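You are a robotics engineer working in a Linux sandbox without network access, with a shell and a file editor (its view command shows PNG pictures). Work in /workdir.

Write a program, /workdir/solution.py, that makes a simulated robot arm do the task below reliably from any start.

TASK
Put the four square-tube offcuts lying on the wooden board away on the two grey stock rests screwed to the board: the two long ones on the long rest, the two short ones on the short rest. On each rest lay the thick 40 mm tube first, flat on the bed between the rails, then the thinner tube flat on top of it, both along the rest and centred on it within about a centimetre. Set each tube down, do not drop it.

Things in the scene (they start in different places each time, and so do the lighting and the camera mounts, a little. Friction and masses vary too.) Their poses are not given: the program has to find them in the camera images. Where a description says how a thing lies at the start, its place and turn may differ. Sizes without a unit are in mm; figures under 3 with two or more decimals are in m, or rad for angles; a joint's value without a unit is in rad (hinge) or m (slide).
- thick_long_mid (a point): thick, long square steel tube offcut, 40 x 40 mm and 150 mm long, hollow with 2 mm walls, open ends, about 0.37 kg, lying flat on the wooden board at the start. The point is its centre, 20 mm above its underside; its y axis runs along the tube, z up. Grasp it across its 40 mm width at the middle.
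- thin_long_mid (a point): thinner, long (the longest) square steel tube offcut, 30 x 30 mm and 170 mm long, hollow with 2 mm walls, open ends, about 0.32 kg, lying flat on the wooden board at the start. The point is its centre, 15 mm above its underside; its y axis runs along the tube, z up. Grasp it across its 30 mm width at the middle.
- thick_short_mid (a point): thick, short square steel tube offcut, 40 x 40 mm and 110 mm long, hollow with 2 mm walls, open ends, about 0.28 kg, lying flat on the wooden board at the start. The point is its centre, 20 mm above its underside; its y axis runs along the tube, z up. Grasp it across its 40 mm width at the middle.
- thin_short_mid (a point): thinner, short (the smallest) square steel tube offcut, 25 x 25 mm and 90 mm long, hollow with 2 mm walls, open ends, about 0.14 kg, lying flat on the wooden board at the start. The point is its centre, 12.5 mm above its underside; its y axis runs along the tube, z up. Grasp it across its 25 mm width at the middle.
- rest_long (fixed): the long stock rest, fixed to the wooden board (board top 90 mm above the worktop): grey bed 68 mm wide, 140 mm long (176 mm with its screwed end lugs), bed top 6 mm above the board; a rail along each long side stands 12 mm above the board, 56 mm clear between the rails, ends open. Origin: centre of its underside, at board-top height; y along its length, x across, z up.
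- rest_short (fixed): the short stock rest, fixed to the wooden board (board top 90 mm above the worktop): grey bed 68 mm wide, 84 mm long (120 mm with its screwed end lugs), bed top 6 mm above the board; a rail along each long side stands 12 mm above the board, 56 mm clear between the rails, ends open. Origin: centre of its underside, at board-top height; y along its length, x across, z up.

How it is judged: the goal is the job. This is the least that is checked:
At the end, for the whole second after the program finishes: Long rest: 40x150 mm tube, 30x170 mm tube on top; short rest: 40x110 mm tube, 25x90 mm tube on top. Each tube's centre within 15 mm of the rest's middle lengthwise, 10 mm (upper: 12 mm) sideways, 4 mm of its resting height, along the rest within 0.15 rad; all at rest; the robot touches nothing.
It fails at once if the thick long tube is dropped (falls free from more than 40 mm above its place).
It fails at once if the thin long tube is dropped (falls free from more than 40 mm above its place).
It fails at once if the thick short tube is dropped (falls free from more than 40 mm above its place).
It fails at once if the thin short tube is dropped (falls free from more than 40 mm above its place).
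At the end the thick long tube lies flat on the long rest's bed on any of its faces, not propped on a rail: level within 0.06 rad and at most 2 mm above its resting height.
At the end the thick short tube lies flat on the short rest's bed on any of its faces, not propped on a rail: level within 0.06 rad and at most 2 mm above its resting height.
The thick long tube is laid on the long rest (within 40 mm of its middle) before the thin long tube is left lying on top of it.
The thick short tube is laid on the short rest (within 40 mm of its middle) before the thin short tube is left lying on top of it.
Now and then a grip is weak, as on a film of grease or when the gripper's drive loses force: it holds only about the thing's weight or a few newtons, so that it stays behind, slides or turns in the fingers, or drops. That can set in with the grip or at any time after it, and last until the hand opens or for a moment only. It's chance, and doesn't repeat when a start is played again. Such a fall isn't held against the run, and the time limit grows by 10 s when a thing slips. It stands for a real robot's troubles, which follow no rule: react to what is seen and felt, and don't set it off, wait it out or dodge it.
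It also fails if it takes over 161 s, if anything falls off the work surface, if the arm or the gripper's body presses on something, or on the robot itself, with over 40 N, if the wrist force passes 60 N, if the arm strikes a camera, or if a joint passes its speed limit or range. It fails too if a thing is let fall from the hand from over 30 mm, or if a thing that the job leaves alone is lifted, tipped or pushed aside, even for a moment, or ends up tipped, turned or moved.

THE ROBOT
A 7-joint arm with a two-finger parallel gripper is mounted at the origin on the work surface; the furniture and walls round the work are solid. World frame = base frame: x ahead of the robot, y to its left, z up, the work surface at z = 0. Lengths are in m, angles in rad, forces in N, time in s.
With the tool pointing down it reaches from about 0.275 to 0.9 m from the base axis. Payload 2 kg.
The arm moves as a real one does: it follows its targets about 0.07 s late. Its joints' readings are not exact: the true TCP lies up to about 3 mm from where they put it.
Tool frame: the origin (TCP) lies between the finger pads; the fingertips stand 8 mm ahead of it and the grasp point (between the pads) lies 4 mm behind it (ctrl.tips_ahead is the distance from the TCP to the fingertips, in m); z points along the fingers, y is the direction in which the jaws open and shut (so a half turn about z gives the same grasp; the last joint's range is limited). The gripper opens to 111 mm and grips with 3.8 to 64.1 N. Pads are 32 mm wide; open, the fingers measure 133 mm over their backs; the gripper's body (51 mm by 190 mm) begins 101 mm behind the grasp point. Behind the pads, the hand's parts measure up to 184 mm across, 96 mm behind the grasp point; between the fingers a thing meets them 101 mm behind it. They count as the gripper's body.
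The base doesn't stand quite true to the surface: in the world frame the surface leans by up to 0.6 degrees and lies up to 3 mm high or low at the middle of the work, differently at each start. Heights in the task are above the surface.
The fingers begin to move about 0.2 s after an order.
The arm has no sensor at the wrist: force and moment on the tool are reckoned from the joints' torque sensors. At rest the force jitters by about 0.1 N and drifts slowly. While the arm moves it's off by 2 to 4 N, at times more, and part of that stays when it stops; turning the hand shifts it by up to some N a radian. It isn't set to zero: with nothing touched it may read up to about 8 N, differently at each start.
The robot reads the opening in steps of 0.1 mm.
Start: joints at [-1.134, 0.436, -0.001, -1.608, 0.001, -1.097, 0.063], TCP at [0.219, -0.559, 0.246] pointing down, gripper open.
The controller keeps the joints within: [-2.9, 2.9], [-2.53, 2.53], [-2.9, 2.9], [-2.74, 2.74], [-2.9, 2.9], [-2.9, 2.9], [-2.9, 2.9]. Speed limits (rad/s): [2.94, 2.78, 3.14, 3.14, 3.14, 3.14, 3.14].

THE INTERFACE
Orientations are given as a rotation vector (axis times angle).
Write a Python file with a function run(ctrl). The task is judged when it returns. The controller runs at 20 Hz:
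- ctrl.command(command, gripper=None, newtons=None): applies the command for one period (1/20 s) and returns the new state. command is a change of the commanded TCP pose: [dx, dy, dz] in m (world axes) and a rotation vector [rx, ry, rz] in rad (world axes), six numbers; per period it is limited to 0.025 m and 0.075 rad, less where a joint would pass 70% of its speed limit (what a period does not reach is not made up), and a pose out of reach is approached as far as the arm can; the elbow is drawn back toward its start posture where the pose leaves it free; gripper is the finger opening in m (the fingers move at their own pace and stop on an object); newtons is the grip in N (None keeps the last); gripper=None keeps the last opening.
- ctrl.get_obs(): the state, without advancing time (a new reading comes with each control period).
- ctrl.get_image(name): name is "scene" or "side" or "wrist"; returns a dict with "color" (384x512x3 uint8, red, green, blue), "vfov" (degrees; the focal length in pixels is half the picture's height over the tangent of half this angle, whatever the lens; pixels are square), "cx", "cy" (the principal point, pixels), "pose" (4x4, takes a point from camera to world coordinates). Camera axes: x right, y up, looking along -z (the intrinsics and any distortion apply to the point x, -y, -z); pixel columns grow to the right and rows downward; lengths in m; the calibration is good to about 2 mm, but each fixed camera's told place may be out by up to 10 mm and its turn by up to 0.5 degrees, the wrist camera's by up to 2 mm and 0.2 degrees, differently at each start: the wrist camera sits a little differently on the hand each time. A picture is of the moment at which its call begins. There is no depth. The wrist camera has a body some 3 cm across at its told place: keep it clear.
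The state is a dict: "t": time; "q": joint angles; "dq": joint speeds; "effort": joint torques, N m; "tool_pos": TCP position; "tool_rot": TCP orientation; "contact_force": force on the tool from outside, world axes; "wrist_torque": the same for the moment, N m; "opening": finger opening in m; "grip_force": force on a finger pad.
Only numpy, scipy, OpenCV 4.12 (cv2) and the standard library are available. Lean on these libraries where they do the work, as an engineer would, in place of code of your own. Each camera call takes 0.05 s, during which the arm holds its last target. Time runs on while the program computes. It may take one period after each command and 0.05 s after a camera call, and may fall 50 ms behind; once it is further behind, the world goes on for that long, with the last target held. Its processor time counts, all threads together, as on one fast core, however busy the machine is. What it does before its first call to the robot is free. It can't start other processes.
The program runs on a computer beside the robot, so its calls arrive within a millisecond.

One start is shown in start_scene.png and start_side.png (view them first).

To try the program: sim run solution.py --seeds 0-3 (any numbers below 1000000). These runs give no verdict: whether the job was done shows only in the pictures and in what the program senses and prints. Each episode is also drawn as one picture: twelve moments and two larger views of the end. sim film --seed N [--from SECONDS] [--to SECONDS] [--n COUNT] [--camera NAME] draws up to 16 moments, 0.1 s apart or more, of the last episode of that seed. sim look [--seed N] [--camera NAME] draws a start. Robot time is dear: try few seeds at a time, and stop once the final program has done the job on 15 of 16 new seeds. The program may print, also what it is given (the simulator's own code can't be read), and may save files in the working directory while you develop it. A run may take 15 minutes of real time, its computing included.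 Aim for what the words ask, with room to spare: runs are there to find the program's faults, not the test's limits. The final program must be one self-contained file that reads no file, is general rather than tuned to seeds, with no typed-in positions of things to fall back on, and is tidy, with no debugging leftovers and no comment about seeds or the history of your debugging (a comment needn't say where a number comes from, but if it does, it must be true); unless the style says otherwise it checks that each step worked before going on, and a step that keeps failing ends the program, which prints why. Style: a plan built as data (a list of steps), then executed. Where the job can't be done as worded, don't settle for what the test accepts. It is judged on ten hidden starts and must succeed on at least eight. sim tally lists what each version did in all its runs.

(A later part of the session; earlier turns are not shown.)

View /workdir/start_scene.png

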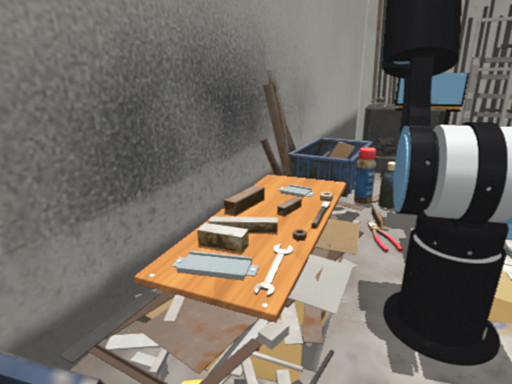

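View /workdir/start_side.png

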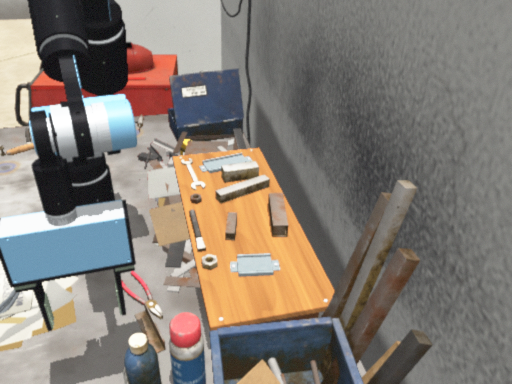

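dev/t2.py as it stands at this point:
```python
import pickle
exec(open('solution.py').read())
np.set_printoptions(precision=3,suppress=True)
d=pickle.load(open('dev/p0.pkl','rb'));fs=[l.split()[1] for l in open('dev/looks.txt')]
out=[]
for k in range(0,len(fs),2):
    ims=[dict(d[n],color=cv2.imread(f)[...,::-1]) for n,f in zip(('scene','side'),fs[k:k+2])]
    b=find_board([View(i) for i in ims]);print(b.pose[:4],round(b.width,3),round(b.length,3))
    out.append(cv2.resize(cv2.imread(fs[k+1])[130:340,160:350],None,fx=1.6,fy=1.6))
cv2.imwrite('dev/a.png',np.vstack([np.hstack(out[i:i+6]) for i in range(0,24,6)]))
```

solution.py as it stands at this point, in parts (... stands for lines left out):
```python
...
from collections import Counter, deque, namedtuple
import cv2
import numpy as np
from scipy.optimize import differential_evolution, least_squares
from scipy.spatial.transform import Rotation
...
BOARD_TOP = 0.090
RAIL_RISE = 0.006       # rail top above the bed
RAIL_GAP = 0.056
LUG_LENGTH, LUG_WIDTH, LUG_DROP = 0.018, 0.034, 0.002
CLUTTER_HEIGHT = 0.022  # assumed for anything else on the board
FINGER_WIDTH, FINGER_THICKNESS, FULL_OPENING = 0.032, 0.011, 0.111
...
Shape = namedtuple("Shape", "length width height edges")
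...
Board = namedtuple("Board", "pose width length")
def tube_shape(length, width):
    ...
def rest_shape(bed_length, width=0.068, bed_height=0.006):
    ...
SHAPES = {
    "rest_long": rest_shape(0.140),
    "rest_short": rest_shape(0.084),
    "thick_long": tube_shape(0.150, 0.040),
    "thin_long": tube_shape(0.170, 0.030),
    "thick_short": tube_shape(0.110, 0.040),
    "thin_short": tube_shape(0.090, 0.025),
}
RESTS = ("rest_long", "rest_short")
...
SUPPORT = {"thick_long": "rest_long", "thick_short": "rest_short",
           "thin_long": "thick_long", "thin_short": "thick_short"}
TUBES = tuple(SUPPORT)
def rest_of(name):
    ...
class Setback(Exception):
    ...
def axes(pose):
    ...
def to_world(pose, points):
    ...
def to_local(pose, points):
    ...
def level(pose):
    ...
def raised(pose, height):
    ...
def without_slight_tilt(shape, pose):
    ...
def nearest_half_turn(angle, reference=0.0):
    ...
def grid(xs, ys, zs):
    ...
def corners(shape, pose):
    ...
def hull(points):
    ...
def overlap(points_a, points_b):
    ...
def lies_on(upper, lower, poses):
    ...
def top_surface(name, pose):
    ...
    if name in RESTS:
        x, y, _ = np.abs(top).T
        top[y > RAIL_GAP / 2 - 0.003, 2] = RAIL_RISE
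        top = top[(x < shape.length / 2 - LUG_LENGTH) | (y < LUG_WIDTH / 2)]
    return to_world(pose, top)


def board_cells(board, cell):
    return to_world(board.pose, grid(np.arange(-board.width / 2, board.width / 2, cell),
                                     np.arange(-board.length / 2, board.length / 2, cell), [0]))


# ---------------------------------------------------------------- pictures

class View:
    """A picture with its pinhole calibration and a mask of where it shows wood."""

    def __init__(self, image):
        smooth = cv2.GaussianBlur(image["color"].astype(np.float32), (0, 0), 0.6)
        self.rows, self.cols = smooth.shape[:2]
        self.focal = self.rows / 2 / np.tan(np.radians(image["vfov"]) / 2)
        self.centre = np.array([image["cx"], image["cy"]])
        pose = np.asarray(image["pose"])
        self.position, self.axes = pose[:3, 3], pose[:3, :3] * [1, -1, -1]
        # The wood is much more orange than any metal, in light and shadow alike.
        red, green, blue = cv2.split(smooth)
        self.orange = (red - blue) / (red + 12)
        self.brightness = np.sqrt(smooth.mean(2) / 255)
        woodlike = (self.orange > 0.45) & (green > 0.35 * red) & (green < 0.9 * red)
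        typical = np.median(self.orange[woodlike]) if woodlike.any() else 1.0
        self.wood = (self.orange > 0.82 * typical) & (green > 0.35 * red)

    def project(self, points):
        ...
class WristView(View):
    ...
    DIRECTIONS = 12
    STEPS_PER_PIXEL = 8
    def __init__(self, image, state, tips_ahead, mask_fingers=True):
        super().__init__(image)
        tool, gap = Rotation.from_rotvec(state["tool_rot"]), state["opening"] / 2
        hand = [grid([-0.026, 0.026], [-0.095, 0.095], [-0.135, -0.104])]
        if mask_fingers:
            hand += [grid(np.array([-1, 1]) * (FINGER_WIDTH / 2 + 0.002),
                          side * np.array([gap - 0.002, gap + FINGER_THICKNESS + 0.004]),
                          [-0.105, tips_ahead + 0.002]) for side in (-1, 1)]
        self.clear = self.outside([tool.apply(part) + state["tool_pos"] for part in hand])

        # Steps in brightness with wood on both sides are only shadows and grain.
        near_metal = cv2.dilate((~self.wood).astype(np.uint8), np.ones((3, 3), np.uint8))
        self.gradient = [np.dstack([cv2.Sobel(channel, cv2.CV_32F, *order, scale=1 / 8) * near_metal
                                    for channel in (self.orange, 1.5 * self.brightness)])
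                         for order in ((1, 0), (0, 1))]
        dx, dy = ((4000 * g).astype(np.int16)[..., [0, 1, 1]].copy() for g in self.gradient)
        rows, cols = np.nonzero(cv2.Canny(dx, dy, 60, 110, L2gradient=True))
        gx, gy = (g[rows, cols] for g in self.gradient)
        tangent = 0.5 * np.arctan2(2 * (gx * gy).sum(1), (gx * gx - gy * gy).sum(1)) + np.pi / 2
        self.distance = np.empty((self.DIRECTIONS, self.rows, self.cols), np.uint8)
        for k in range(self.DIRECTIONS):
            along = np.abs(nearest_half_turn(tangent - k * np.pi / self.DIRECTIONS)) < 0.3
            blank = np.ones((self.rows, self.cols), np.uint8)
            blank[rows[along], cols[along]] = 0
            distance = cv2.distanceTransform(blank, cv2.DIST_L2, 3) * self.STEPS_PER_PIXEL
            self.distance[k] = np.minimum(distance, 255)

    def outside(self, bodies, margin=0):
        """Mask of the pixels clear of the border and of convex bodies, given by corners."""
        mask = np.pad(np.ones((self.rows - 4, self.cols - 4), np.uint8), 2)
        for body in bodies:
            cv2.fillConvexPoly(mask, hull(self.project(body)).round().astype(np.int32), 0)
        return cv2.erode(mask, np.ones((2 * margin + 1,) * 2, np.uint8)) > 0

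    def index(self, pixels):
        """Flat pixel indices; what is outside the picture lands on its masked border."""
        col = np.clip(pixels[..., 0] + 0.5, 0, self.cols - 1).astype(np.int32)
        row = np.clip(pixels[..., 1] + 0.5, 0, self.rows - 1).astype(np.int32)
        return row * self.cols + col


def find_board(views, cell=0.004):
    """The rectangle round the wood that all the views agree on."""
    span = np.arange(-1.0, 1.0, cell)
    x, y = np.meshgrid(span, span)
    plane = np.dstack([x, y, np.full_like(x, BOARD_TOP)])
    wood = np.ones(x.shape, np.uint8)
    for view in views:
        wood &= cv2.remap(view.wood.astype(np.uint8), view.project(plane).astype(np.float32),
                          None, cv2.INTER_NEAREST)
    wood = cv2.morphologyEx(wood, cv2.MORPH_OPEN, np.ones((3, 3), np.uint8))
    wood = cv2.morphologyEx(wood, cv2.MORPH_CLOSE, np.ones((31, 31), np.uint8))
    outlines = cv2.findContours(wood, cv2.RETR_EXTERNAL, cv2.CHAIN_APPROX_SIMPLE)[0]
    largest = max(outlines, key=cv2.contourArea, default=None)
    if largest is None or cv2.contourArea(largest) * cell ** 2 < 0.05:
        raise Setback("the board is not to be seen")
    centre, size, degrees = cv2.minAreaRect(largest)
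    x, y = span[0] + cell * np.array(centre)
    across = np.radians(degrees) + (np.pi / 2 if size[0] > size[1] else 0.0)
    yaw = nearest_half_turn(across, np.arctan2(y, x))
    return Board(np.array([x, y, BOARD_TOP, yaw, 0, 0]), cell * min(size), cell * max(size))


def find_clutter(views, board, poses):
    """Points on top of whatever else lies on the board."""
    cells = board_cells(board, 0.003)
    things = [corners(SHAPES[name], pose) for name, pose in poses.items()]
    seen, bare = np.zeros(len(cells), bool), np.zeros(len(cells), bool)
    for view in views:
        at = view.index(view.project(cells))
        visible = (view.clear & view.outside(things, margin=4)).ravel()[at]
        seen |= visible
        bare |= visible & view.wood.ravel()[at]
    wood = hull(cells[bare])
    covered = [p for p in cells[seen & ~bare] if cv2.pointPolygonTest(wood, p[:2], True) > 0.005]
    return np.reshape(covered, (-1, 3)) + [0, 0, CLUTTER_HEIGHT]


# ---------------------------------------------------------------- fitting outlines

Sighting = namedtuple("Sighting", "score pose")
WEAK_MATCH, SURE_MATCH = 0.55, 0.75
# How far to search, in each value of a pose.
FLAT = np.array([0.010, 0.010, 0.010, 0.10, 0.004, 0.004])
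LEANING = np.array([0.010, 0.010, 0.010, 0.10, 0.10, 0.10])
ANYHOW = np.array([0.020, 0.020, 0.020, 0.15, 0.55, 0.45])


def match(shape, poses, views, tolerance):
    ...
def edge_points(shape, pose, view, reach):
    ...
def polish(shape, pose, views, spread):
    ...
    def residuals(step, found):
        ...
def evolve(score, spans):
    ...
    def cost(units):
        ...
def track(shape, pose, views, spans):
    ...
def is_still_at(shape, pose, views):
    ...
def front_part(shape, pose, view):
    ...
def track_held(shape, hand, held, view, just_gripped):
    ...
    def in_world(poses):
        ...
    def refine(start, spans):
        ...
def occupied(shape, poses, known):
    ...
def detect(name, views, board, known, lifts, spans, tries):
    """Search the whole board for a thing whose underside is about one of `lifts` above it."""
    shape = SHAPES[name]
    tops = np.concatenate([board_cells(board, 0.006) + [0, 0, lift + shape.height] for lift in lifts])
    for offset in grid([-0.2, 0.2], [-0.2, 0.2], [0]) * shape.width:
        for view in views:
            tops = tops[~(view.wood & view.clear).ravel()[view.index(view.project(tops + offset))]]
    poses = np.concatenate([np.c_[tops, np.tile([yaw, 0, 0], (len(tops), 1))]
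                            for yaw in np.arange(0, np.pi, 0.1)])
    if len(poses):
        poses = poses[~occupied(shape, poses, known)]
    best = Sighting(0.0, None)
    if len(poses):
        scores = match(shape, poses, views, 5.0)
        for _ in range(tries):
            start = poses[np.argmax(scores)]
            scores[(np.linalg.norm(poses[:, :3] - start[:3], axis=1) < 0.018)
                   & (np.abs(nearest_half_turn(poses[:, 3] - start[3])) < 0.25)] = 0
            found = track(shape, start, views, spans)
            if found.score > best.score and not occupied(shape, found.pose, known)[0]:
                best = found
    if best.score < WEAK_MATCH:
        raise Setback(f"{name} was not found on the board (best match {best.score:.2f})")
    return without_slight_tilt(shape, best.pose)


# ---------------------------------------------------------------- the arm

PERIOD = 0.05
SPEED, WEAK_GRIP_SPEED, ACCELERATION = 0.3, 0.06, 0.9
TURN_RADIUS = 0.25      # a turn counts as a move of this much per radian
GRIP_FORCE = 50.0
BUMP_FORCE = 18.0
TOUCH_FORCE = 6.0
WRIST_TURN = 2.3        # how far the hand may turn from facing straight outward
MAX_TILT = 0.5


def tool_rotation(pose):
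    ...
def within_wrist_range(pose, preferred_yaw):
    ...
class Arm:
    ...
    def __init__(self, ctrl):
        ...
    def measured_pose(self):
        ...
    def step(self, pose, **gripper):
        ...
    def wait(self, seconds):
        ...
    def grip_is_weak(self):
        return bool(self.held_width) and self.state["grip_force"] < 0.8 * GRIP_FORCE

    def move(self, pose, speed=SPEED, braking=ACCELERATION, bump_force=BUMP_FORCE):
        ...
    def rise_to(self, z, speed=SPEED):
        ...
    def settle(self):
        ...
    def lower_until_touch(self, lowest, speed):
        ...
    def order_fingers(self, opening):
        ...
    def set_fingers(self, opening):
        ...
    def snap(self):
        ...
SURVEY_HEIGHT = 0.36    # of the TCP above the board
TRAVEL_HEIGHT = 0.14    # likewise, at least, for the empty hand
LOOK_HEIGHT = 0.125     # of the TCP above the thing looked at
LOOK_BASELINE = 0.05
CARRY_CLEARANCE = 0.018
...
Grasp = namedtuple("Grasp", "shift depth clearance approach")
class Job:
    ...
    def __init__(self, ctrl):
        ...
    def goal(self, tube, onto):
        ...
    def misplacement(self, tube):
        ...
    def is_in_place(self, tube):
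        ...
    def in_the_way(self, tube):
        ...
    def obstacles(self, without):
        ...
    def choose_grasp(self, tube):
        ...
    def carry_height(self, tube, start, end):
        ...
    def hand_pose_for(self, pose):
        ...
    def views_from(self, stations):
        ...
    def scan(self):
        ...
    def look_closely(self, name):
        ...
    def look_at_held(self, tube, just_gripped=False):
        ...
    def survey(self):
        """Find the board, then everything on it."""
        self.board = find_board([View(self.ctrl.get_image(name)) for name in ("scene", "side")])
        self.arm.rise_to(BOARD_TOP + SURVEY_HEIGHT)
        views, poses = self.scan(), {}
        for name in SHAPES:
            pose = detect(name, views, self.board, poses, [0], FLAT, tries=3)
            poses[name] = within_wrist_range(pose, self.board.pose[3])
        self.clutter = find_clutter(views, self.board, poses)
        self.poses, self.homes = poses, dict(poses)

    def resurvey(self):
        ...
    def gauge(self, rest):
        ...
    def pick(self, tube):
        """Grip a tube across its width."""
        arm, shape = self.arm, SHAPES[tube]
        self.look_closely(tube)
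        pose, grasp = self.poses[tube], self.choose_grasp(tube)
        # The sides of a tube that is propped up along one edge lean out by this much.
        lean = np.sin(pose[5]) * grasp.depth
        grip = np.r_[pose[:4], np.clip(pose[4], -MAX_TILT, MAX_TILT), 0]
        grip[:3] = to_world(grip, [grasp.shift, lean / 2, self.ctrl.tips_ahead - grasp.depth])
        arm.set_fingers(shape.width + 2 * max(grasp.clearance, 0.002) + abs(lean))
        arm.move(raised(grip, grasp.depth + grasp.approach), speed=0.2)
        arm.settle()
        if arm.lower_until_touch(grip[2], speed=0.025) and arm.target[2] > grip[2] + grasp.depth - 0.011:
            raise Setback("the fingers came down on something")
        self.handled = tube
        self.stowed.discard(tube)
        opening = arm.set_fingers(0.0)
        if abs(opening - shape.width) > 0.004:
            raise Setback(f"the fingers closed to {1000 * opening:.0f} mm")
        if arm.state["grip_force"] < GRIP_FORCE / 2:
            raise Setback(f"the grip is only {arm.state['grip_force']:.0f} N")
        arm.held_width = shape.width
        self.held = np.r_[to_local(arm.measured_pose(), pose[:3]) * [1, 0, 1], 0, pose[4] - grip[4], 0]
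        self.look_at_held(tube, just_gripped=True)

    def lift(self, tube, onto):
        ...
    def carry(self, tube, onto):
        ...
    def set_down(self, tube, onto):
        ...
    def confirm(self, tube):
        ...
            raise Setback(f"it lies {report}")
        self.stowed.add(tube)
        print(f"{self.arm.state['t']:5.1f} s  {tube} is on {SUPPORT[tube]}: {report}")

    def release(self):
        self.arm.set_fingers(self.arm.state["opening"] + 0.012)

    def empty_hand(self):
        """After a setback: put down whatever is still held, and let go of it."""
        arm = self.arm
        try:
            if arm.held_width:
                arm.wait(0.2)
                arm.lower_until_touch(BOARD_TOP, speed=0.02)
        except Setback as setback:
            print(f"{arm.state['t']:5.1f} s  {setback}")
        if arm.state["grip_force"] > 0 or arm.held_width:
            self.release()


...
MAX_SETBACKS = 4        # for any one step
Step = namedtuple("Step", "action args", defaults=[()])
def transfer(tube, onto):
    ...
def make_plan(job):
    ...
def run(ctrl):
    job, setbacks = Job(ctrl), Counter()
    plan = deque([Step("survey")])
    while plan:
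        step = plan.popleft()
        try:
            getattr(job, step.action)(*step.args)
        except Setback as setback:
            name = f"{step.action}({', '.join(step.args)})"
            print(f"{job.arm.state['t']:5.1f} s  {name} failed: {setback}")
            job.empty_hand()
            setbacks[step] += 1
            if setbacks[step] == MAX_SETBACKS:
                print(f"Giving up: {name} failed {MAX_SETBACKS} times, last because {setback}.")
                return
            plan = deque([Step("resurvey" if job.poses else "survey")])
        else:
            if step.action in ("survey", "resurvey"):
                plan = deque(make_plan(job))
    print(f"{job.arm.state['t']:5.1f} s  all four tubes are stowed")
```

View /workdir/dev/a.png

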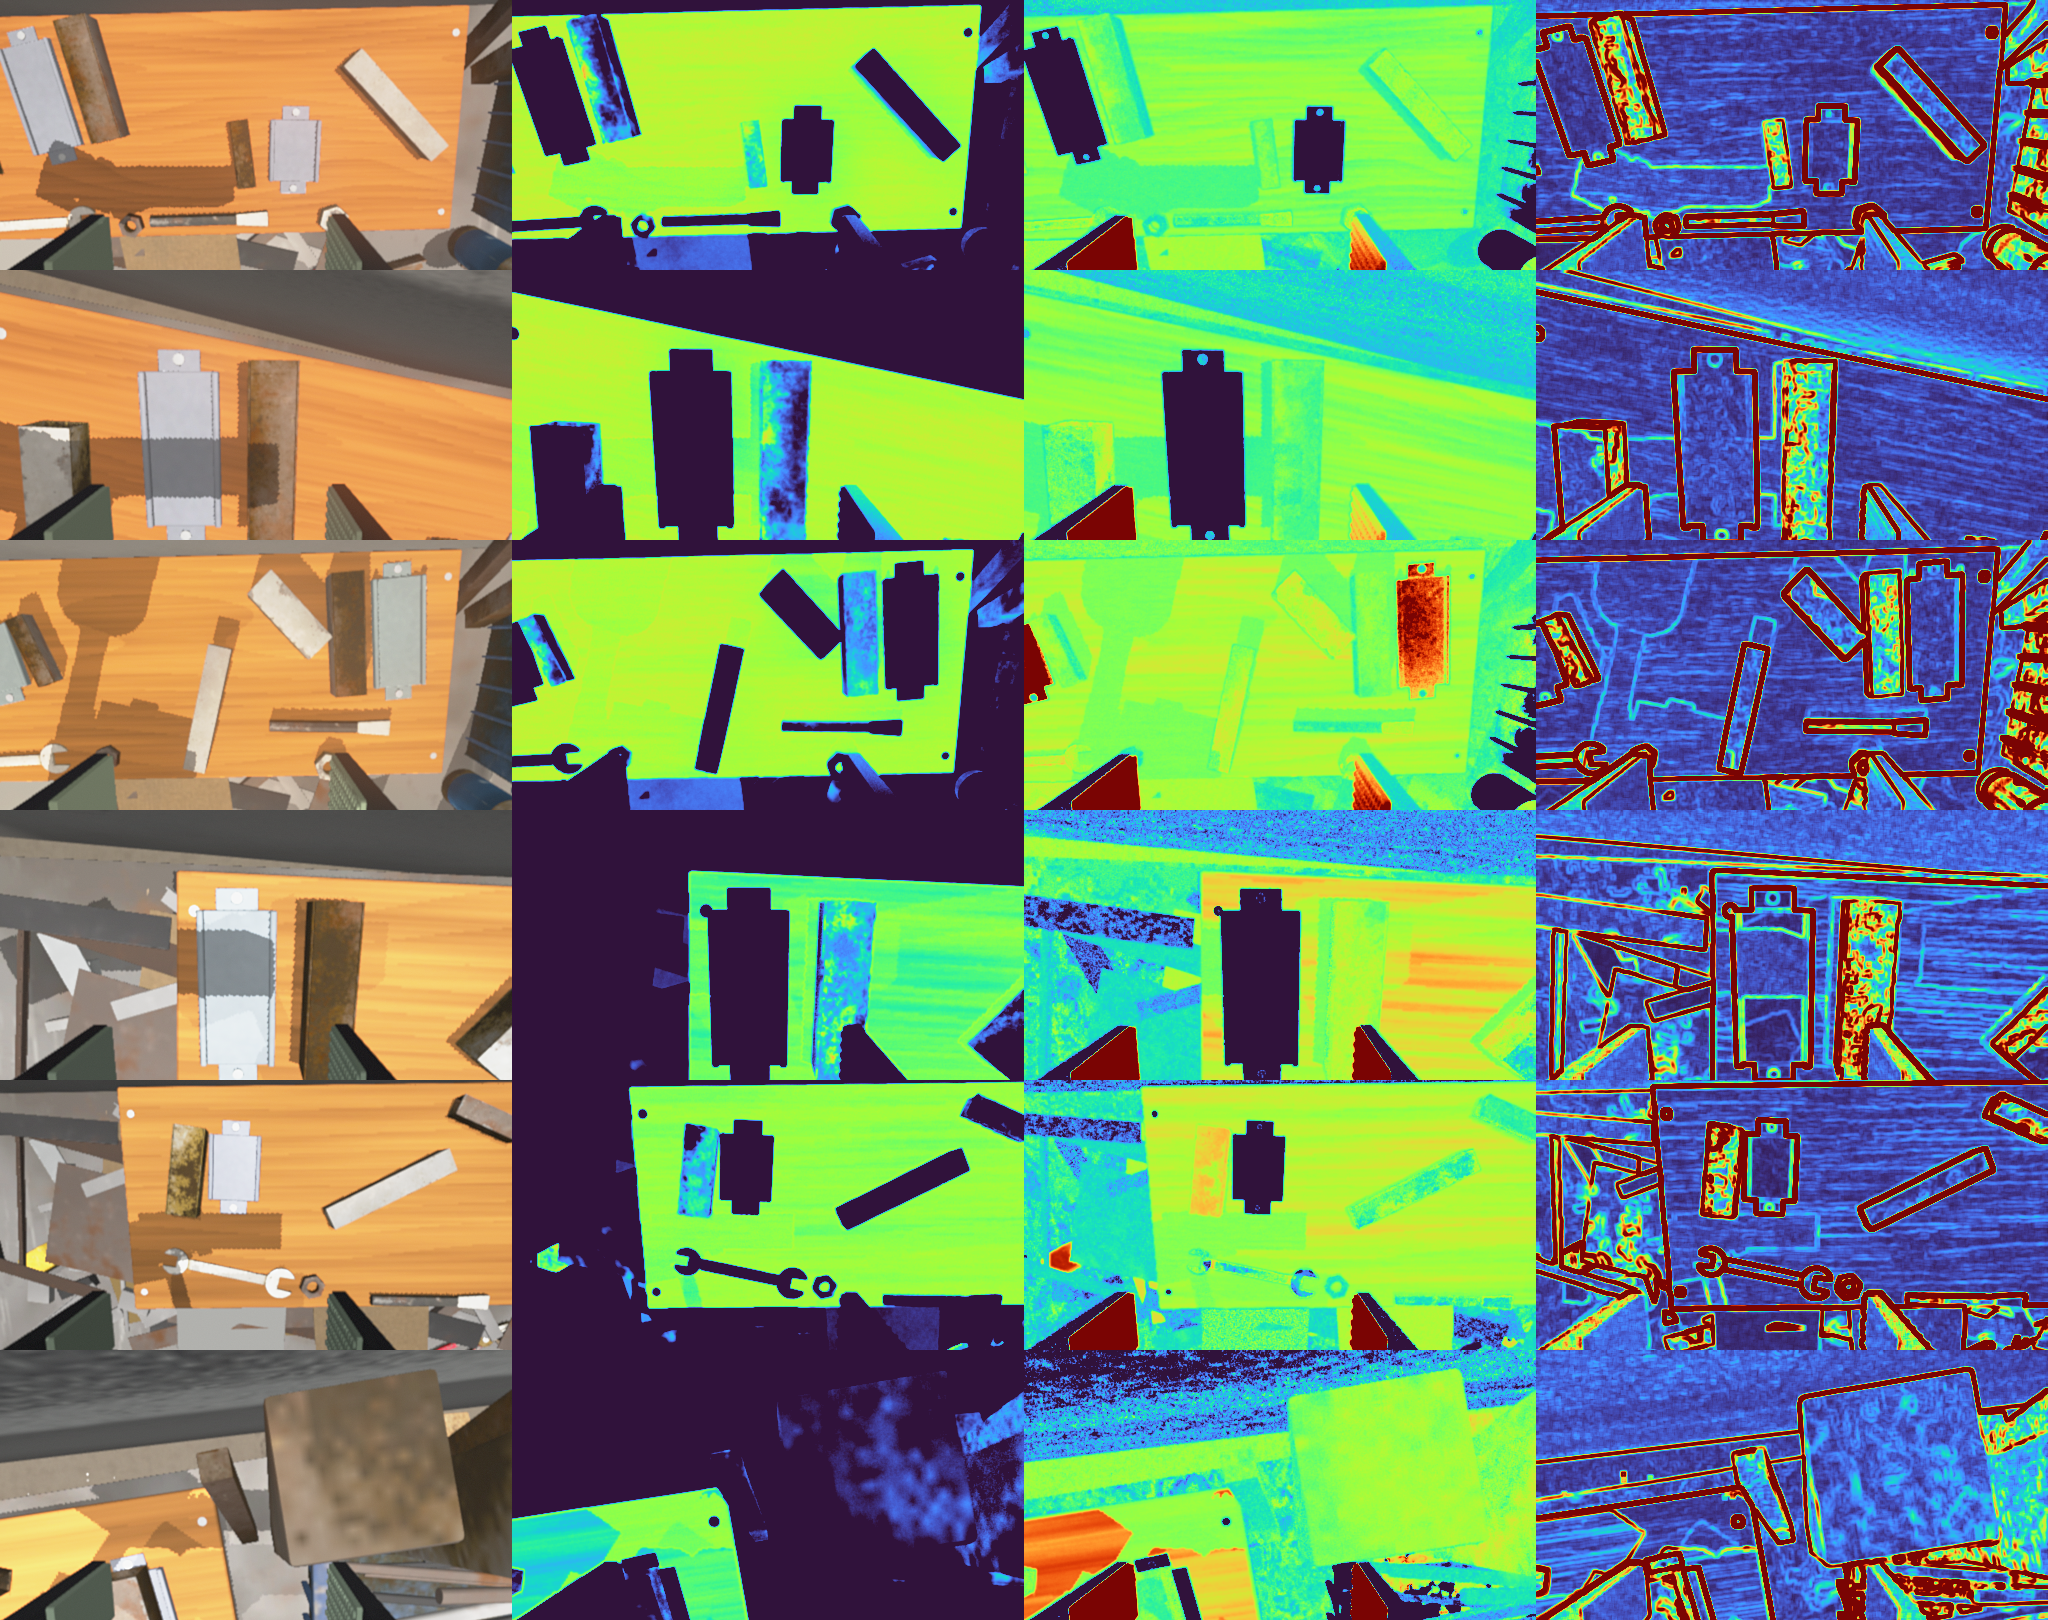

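```bash
cd /workdir; python3 - <<'E'
s=open('solution.py').read()
def rep(a,b):
    global s
    assert s.count(a)==1,a
    s=s.replace(a,b)
rep('''        # The wood is much more orange than any metal, in light and shadow alike.
''','''        # The wood is more orange than the metal, in light and shadow alike; glare pales it.
''')
rep('''        self.wood = (self.orange > 0.82 * typical) & (green > 0.35 * red)
''','''        self.wood = (self.orange > np.where(red > 235, 0.35, 0.82 * typical)) & (green > 0.35 * red)
''')
rep('''        # Steps in brightness with wood on both sides are only shadows and grain.
        near_metal = cv2.dilate((~self.wood).astype(np.uint8), np.ones((3, 3), np.uint8))
''','''        # A tube's rusty faces can be as orange as the wood, but they are mottled.
        variance = cv2.blur(self.orange ** 2, (5, 5)) - cv2.blur(self.orange, (5, 5)) ** 2
        rough = cv2.medianBlur(((variance > 0.014 ** 2) | ~self.wood).astype(np.uint8), 9)
        self.wood &= cv2.erode(rough, square(5)) == 0

        # Steps in brightness with wood on both sides are only shadows and grain.
        near_metal = cv2.dilate((~self.wood).astype(np.uint8), square(3))
''')
rep("cv2.erode(mask, np.ones((2 * margin + 1,) * 2, np.uint8))","cv2.erode(mask, square(2 * margin + 1))")
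rep('''class View:''','''def square(size):
    return np.ones((size, size), np.uint8)


class View:''')
a=s.index("def find_board");b=s.index("    x, y = span[0] + cell")
s=s[:a]+'''def find_board(views, combine, cell=0.004):
    """The rectangle round the wood that the views show: in all of them or in any."""
    span = np.arange(-1.0, 1.0, cell)
    x, y = np.meshgrid(span, span)
    plane = np.dstack([x, y, np.full_like(x, BOARD_TOP)])
    wood = combine([cv2.remap(view.wood.astype(np.uint8), view.project(plane).astype(np.float32),
                              None, cv2.INTER_NEAREST) for view in views], axis=0)
    wood = cv2.morphologyEx(wood.astype(np.uint8), cv2.MORPH_OPEN, square(3))
    outlines = cv2.findContours(wood, cv2.RETR_EXTERNAL, cv2.CHAIN_APPROX_SIMPLE)[0]
    patches = [outline for outline in outlines if cv2.contourArea(outline) * cell ** 2 > 0.004]
    if not patches:
        raise Setback("the board is not to be seen")
    centre, size, degrees = cv2.minAreaRect(np.concatenate(patches))
'''+s[b:]
rep('''    wood = hull(cells[bare])
    covered = [p for p in cells[seen & ~bare] if cv2.pointPolygonTest(wood, p[:2], True) > 0.005]
    return np.reshape(covered, (-1, 3)) + [0, 0, CLUTTER_HEIGHT]
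''','''    return cells[seen & ~bare & is_on_board(board, cells)] + [0, 0, CLUTTER_HEIGHT]
''')
rep('''def board_cells(board, cell):
    return to_world(board.pose, grid(np.arange(-board.width / 2, board.width / 2, cell),
                                     np.arange(-board.length / 2, board.length / 2, cell), [0]))
''','''def is_on_board(board, points, margin=0.008):
    x, y, _ = np.abs(to_local(board.pose, points)).T
    return (x < board.width / 2 - margin) & (y < board.length / 2 - margin)


def board_cells(board, cell):
    cells = to_world(board.pose, grid(np.arange(-board.width / 2, board.width / 2, cell),
                                      np.arange(-board.length / 2, board.length / 2, cell), [0]))
    return cells[is_on_board(board, cells)]
''')
rep(" & is_on_board(board, cells)] + [0","] + [0")
rep('''            if found.score > best.score and not occupied(shape, found.pose, known)[0]:
                best = found
    if best.score < WEAK_MATCH:''','''            if (found.score > best.score and is_on_board(board, found.pose[:3])
                    and not occupied(shape, found.pose, known)[0]):
                best = found
            if best.score > PERFECT_MATCH:
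                break
    if best.score < FAIR_MATCH:''')
rep("WEAK_MATCH, SURE_MATCH = 0.55, 0.75","WEAK_MATCH, FAIR_MATCH, SURE_MATCH, PERFECT_MATCH = 0.55, 0.62, 0.72, 0.82")
rep('''        self.board = find_board([View(self.ctrl.get_image(name)) for name in ("scene", "side")])
''','''        self.board = find_board([View(self.ctrl.get_image(name)) for name in ("scene", "side")], np.all)
''')
rep('''        views, poses = self.scan(), {}
''','''        views, poses = self.scan(), {}
        self.board = find_board(views, np.any)
''')
rep('''        if arm.state["grip_force"] < GRIP_FORCE / 2:
            raise Setback(f"the grip is only {arm.state['grip_force']:.0f} N")
        arm.held_width = shape.width
''','''        if arm.state["grip_force"] < FIRM_GRIP:
            raise Setback(f"the grip is only {arm.state['grip_force']:.0f} N")
        arm.held_width = shape.width
''')
rep("GRIP_FORCE = 50.0","GRIP_FORCE, FIRM_GRIP = 50.0, 40.0")
rep("0.8 * GRIP_FORCE","FIRM_GRIP")
open('solution.py','w').write(s)
E
sed -i 's/find_board(\[View(i) for i in ims\])/find_board([View(i) for i in ims],np.all)/' dev/t2.py; python3 dev/t2.py | awk '{printf "%s | ", $0; if(NR%3==0)print ""}'
cat > dev/t4.py <<'E'
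import pickle,time,sys
exec(open('solution.py').read())
np.set_printoptions(precision=3,suppress=True,linewidth=170)
_track=track;SC=[]
def track(*a):
    r=_track(*a);SC.append(round(float(r.score),2));return r
out=[]
for k in sys.argv[1:]:
    k,_,which=k.partition(':');which=int(which or 1)
    L=pickle.load(open(f'dev/{k}.pkl','rb'))
    hi=[i for i,(n,im,o) in enumerate(L['ims']) if n=='wrist' and o['tool_pos'][2]>.4]
    V=lambda ii:[WristView(L['ims'][i][1],L['ims'][i][2],.008) for i in ii]
    class C:
        tips_ahead=.008
        def get_obs(s): return L['obs'][0]
        def get_image(s,n): return [x[1] for x in L['ims'] if x[0]==n][0]
    job=Job(C());job.arm.rise_to=lambda z:0
    job.scan=lambda:V(hi[:4]);SC.clear();t=time.time();job.survey();print(k,job.board,SC,round(time.time()-t,1))
    t1=L['ims'][hi[4*which]][2]['t']
    if 'roll' not in k:
        e=[e for e in L['ev'] if e[2]=='out' and e[1]=='empty_hand' and e[0]<t1][-1]
        job.poses={n:e[5][n] for n in SHAPES}; job.handled=[e for e in L['ev'] if e[1]=='pick' and e[0]<t1][-1][3][0]
    else: job.handled='thin_short'
    vs=V(hi[4*which:4*which+4]);job.scan=lambda:vs;SC.clear();t=time.time()
    try: job.resurvey()
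    except Setback as e: print(e)
    print('  ',SC,round(time.time()-t,1))
    for n in TUBES:
        try: g=np.array(job.choose_grasp(n))
        except Setback as e: g=e
        print('    ',n,job.poses[n],g)
    row=[]
    for j in (0,1,3):
        v=vs[j];im=L['ims'][hi[4*which+j]][1]['color'][...,::-1].copy(); im[v.wood]=im[v.wood]//2+100
        for u in v.project(job.clutter-[0,0,CLUTTER_HEIGHT]): cv2.circle(im,tuple(u.round().astype(int)),0,(255,0,0))
        for n,p in job.poses.items():
            for e in SHAPES[n].edges:
                q=(v.project(to_world(p,e))*16).astype(int); cv2.line(im,tuple(q[0]),tuple(q[1]),(0,255,0),1,cv2.LINE_AA,4)
        row.append(im[:260])
    out.append(np.hstack(row))
cv2.imwrite('dev/a.png',cv2.resize(np.vstack(out),None,fx=1.25,fy=1.25))
E
OMP_NUM_THREADS=1 python3 dev/t4.py old/roll0 old/roll1 old/roll2 old/f120 old/f117 old/f117:3
```

View /workdir/dev/a.png

```text
[ 0.439 -0.047  0.09   0.288] 0.289 0.736 | [ 0.443 -0.056  0.09   0.247] 0.28 0.76 | [ 0.421 -0.076  0.09   0.266] 0.287 0.732 | 
[ 0.431 -0.059  0.09   0.215] 0.281 0.706 | [ 0.393 -0.005  0.09   0.248] 0.274 0.661 | [ 0.414 -0.041  0.09   0.247] 0.289 0.728 | 
[ 0.432 -0.037  0.09   0.23 ] 0.263 0.743 | [ 0.426 -0.043  0.09   0.283] 0.289 0.721 | [ 0.427 -0.068  0.09   0.219] 0.294 0.73 | 
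[ 0.398 -0.007  0.09   0.245] 0.251 0.661 | [ 0.433 -0.06   0.09   0.255] 0.284 0.744 | [ 0.41  -0.039  0.09   0.261] 0.278 0.633 | 
[0.401 0.009 0.09  0.251] 0.253 0.605 | [0.391 0.012 0.09  0.266] 0.286 0.533 | [ 0.445 -0.065  0.09   0.272] 0.292 0.7 | 
[ 0.445 -0.103  0.09   0.285] 0.252 0.533 | [ 0.438 -0.045  0.09   0.219] 0.3 0.718 | [0.386 0.004 0.09  0.196] 0.252 0.629 | 
[0.354 0.025 0.09  0.276] 0.186 0.604 | [0.346 0.046 0.09  0.208] 0.136 0.517 | [ 0.401 -0.024  0.09   0.263] 0.291 0.644 | 
[ 0.418 -0.046  0.09   0.228] 0.269 0.643 | [ 0.399 -0.     0.09   0.276] 0.277 0.658 | [ 0.414 -0.041  0.09   0.278] 0.275 0.676 | 
old/roll0 Board(pose=array([ 0.447, -0.038,  0.09 ,  0.308,  0.   ,  0.   ]), width=0.3014710388183594, length=0.7405099487304687) [0.85, 0.78, 0.78, 0.52, 0.87, 0.88, 0.86, 0.85] 7.1
   [0.0, 0.83, 0.87, 0.0, 0.69, 0.62, 0.62, 0.54, 0.51, 0.45, 0.54, 0.5, 0.61, 0.56, 0.8, 0.79, 0.6, 0.79, 0.59, 0.82, 0.54, 0.44, 0.43, 0.42] 23.5
     thick_long [ 0.476  0.089  0.128  0.498  0.    -0.   ] [0.    0.026 0.006 0.012]
     thick_short [0.36  0.232 0.133 0.464 0.    0.   ] [0.    0.026 0.01  0.012]
     thin_long [ 0.555 -0.29   0.121  1.08   0.    -0.   ] [0.    0.023 0.01  0.012]
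     thin_short [ 0.439 -0.12   0.109  0.414  0.     0.   ] [0.    0.018 0.005 0.012]
old/roll1 Board(pose=array([ 0.447, -0.04 ,  0.09 ,  0.315,  0.   ,  0.   ]), width=0.3031587524414063, length=0.7418998413085938) [0.77, 0.52, 0.67, 0.81, 0.79, 0.33, 0.85, 0.85, 0.82, 0.77, 0.43, 0.44] 3.2
   [0.0, 0.62, 0.86, 0.0, 0.8, 0.8, 0.8, 0.51, 0.53, 0.44, 0.48, 0.39, 0.43, 0.5, 0.83, 0.82] 15.6
     thick_long [ 0.56  -0.237  0.129  0.382 -0.     0.   ] [-0.035  0.02   0.005  0.017]
     thick_short [ 0.561 -0.159  0.133  1.072 -0.    -0.   ] [0.    0.026 0.01  0.012]
     thin_long [ 0.416 -0.091  0.122  0.063  0.     0.   ] [0.    0.023 0.01  0.012]
     thin_short [ 0.424  0.148  0.111  0.663 -0.     0.   ] [-0.04   0.018  0.002  0.012]
old/roll2 Board(pose=array([ 0.446, -0.04 ,  0.09 ,  0.314,  0.   ,  0.   ]), width=0.30140908813476563, length=0.7398971557617188) [0.83, 0.78, 0.75, 0.33, 0.83, 0.75, 0.45, 0.41, 0.83, 0.84] 3.8
   [0.0, 0.85, 0.76, 0.0, 0.76, 0.57, 0.68, 0.57, 0.63, 0.67, 0.6, 0.57, 0.57, 0.6, 0.77, 0.77, 0.56, 0.51, 0.5, 0.49, 0.6, 0.43, 0.47, 0.46] 6.8
     thick_long [ 0.424  0.203  0.122  0.34  -0.     0.   ] [0.    0.026 0.006 0.012]
     thick_short [ 0.463  0.03   0.128 -0.343  0.     0.   ] [0.    0.026 0.01  0.012]
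     thin_long [ 0.436 -0.103  0.119  1.657 -0.     0.   ] [0.    0.023 0.01  0.012]
     thin_short [ 0.452 -0.234  0.109  0.242  0.    -0.   ] [0.    0.018 0.01  0.012]
old/f120 Board(pose=array([ 0.449, -0.039,  0.09 ,  0.311,  0.   ,  0.   ]), width=0.2996245422363281, length=0.7383297729492188) [0.84, 0.86, 0.88, 0.84, 0.86, 0.84] 2.3
   [0.83, 0.0, 0.84, 0.84, 0.71, 0.71, 0.54, 0.59, 0.46, 0.51, 0.54, 0.61, 0.45, 0.45] 2.8
     thick_long [ 0.538 -0.302  0.133  0.38  -0.    -0.   ] [0.    0.026 0.01  0.012]
     thick_short [0.403 0.243 0.124 0.16  0.    0.   ] [0.    0.023 0.01  0.012]
     thin_long [ 0.459 -0.015  0.117 -0.808  0.     0.   ] [0.    0.023 0.01  0.012]
     thin_short [ 0.578 -0.105  0.109  1.484  0.    -0.   ] [0.    0.018 0.01  0.012]
old/f117 Board(pose=array([ 0.449, -0.04 ,  0.09 ,  0.312,  0.   ,  0.   ]), width=0.29975750732421874, length=0.739631103515625) [0.83, 0.83, 0.87, 0.82, 0.84, 0.89] 2.2
   [0.82, 0.0, 0.84, 0.88, 0.86, 0.89] 2.6
     thick_long [ 0.536 -0.34   0.133  0.251 -0.    -0.   ] [0.    0.026 0.01  0.012]
     thick_short [0.45  0.102 0.133 0.202 0.    0.   ] [-0.025  0.026  0.01   0.012]
     thin_long [ 0.506 -0.166  0.119  0.159  0.    -0.   ] [0.    0.023 0.01  0.012]
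     thin_short [ 0.483  0.154  0.116  0.171 -0.     0.   ] [0.035 0.018 0.01  0.012]
old/f117 Board(pose=array([ 0.449, -0.04 ,  0.09 ,  0.312,  0.   ,  0.   ]), width=0.29975750732421874, length=0.739631103515625) [0.83, 0.83, 0.87, 0.82, 0.84, 0.89] 2.1
thin_short was not found on the board (best match 0.62)
   [0.48, 0.87, 0.86, 0.0, 0.62, 0.53, 0.53, 0.59, 0.6, 0.54, 0.52, 0.49, 0.47, 0.56] 2.4
     thick_long [ 0.536 -0.34   0.133  0.251 -0.    -0.   ] there is no room for the fingers beside it
     thick_short [ 0.414  0.236  0.138  0.274 -0.     0.   ] [0.    0.026 0.01  0.012]
     thin_long [ 0.536 -0.34   0.164  0.252 -0.     0.   ] [0.    0.023 0.01  0.012]
     thin_short [0.484 0.151 0.114 0.169 0.    0.   ] [0.    0.018 0.01  0.012]
```

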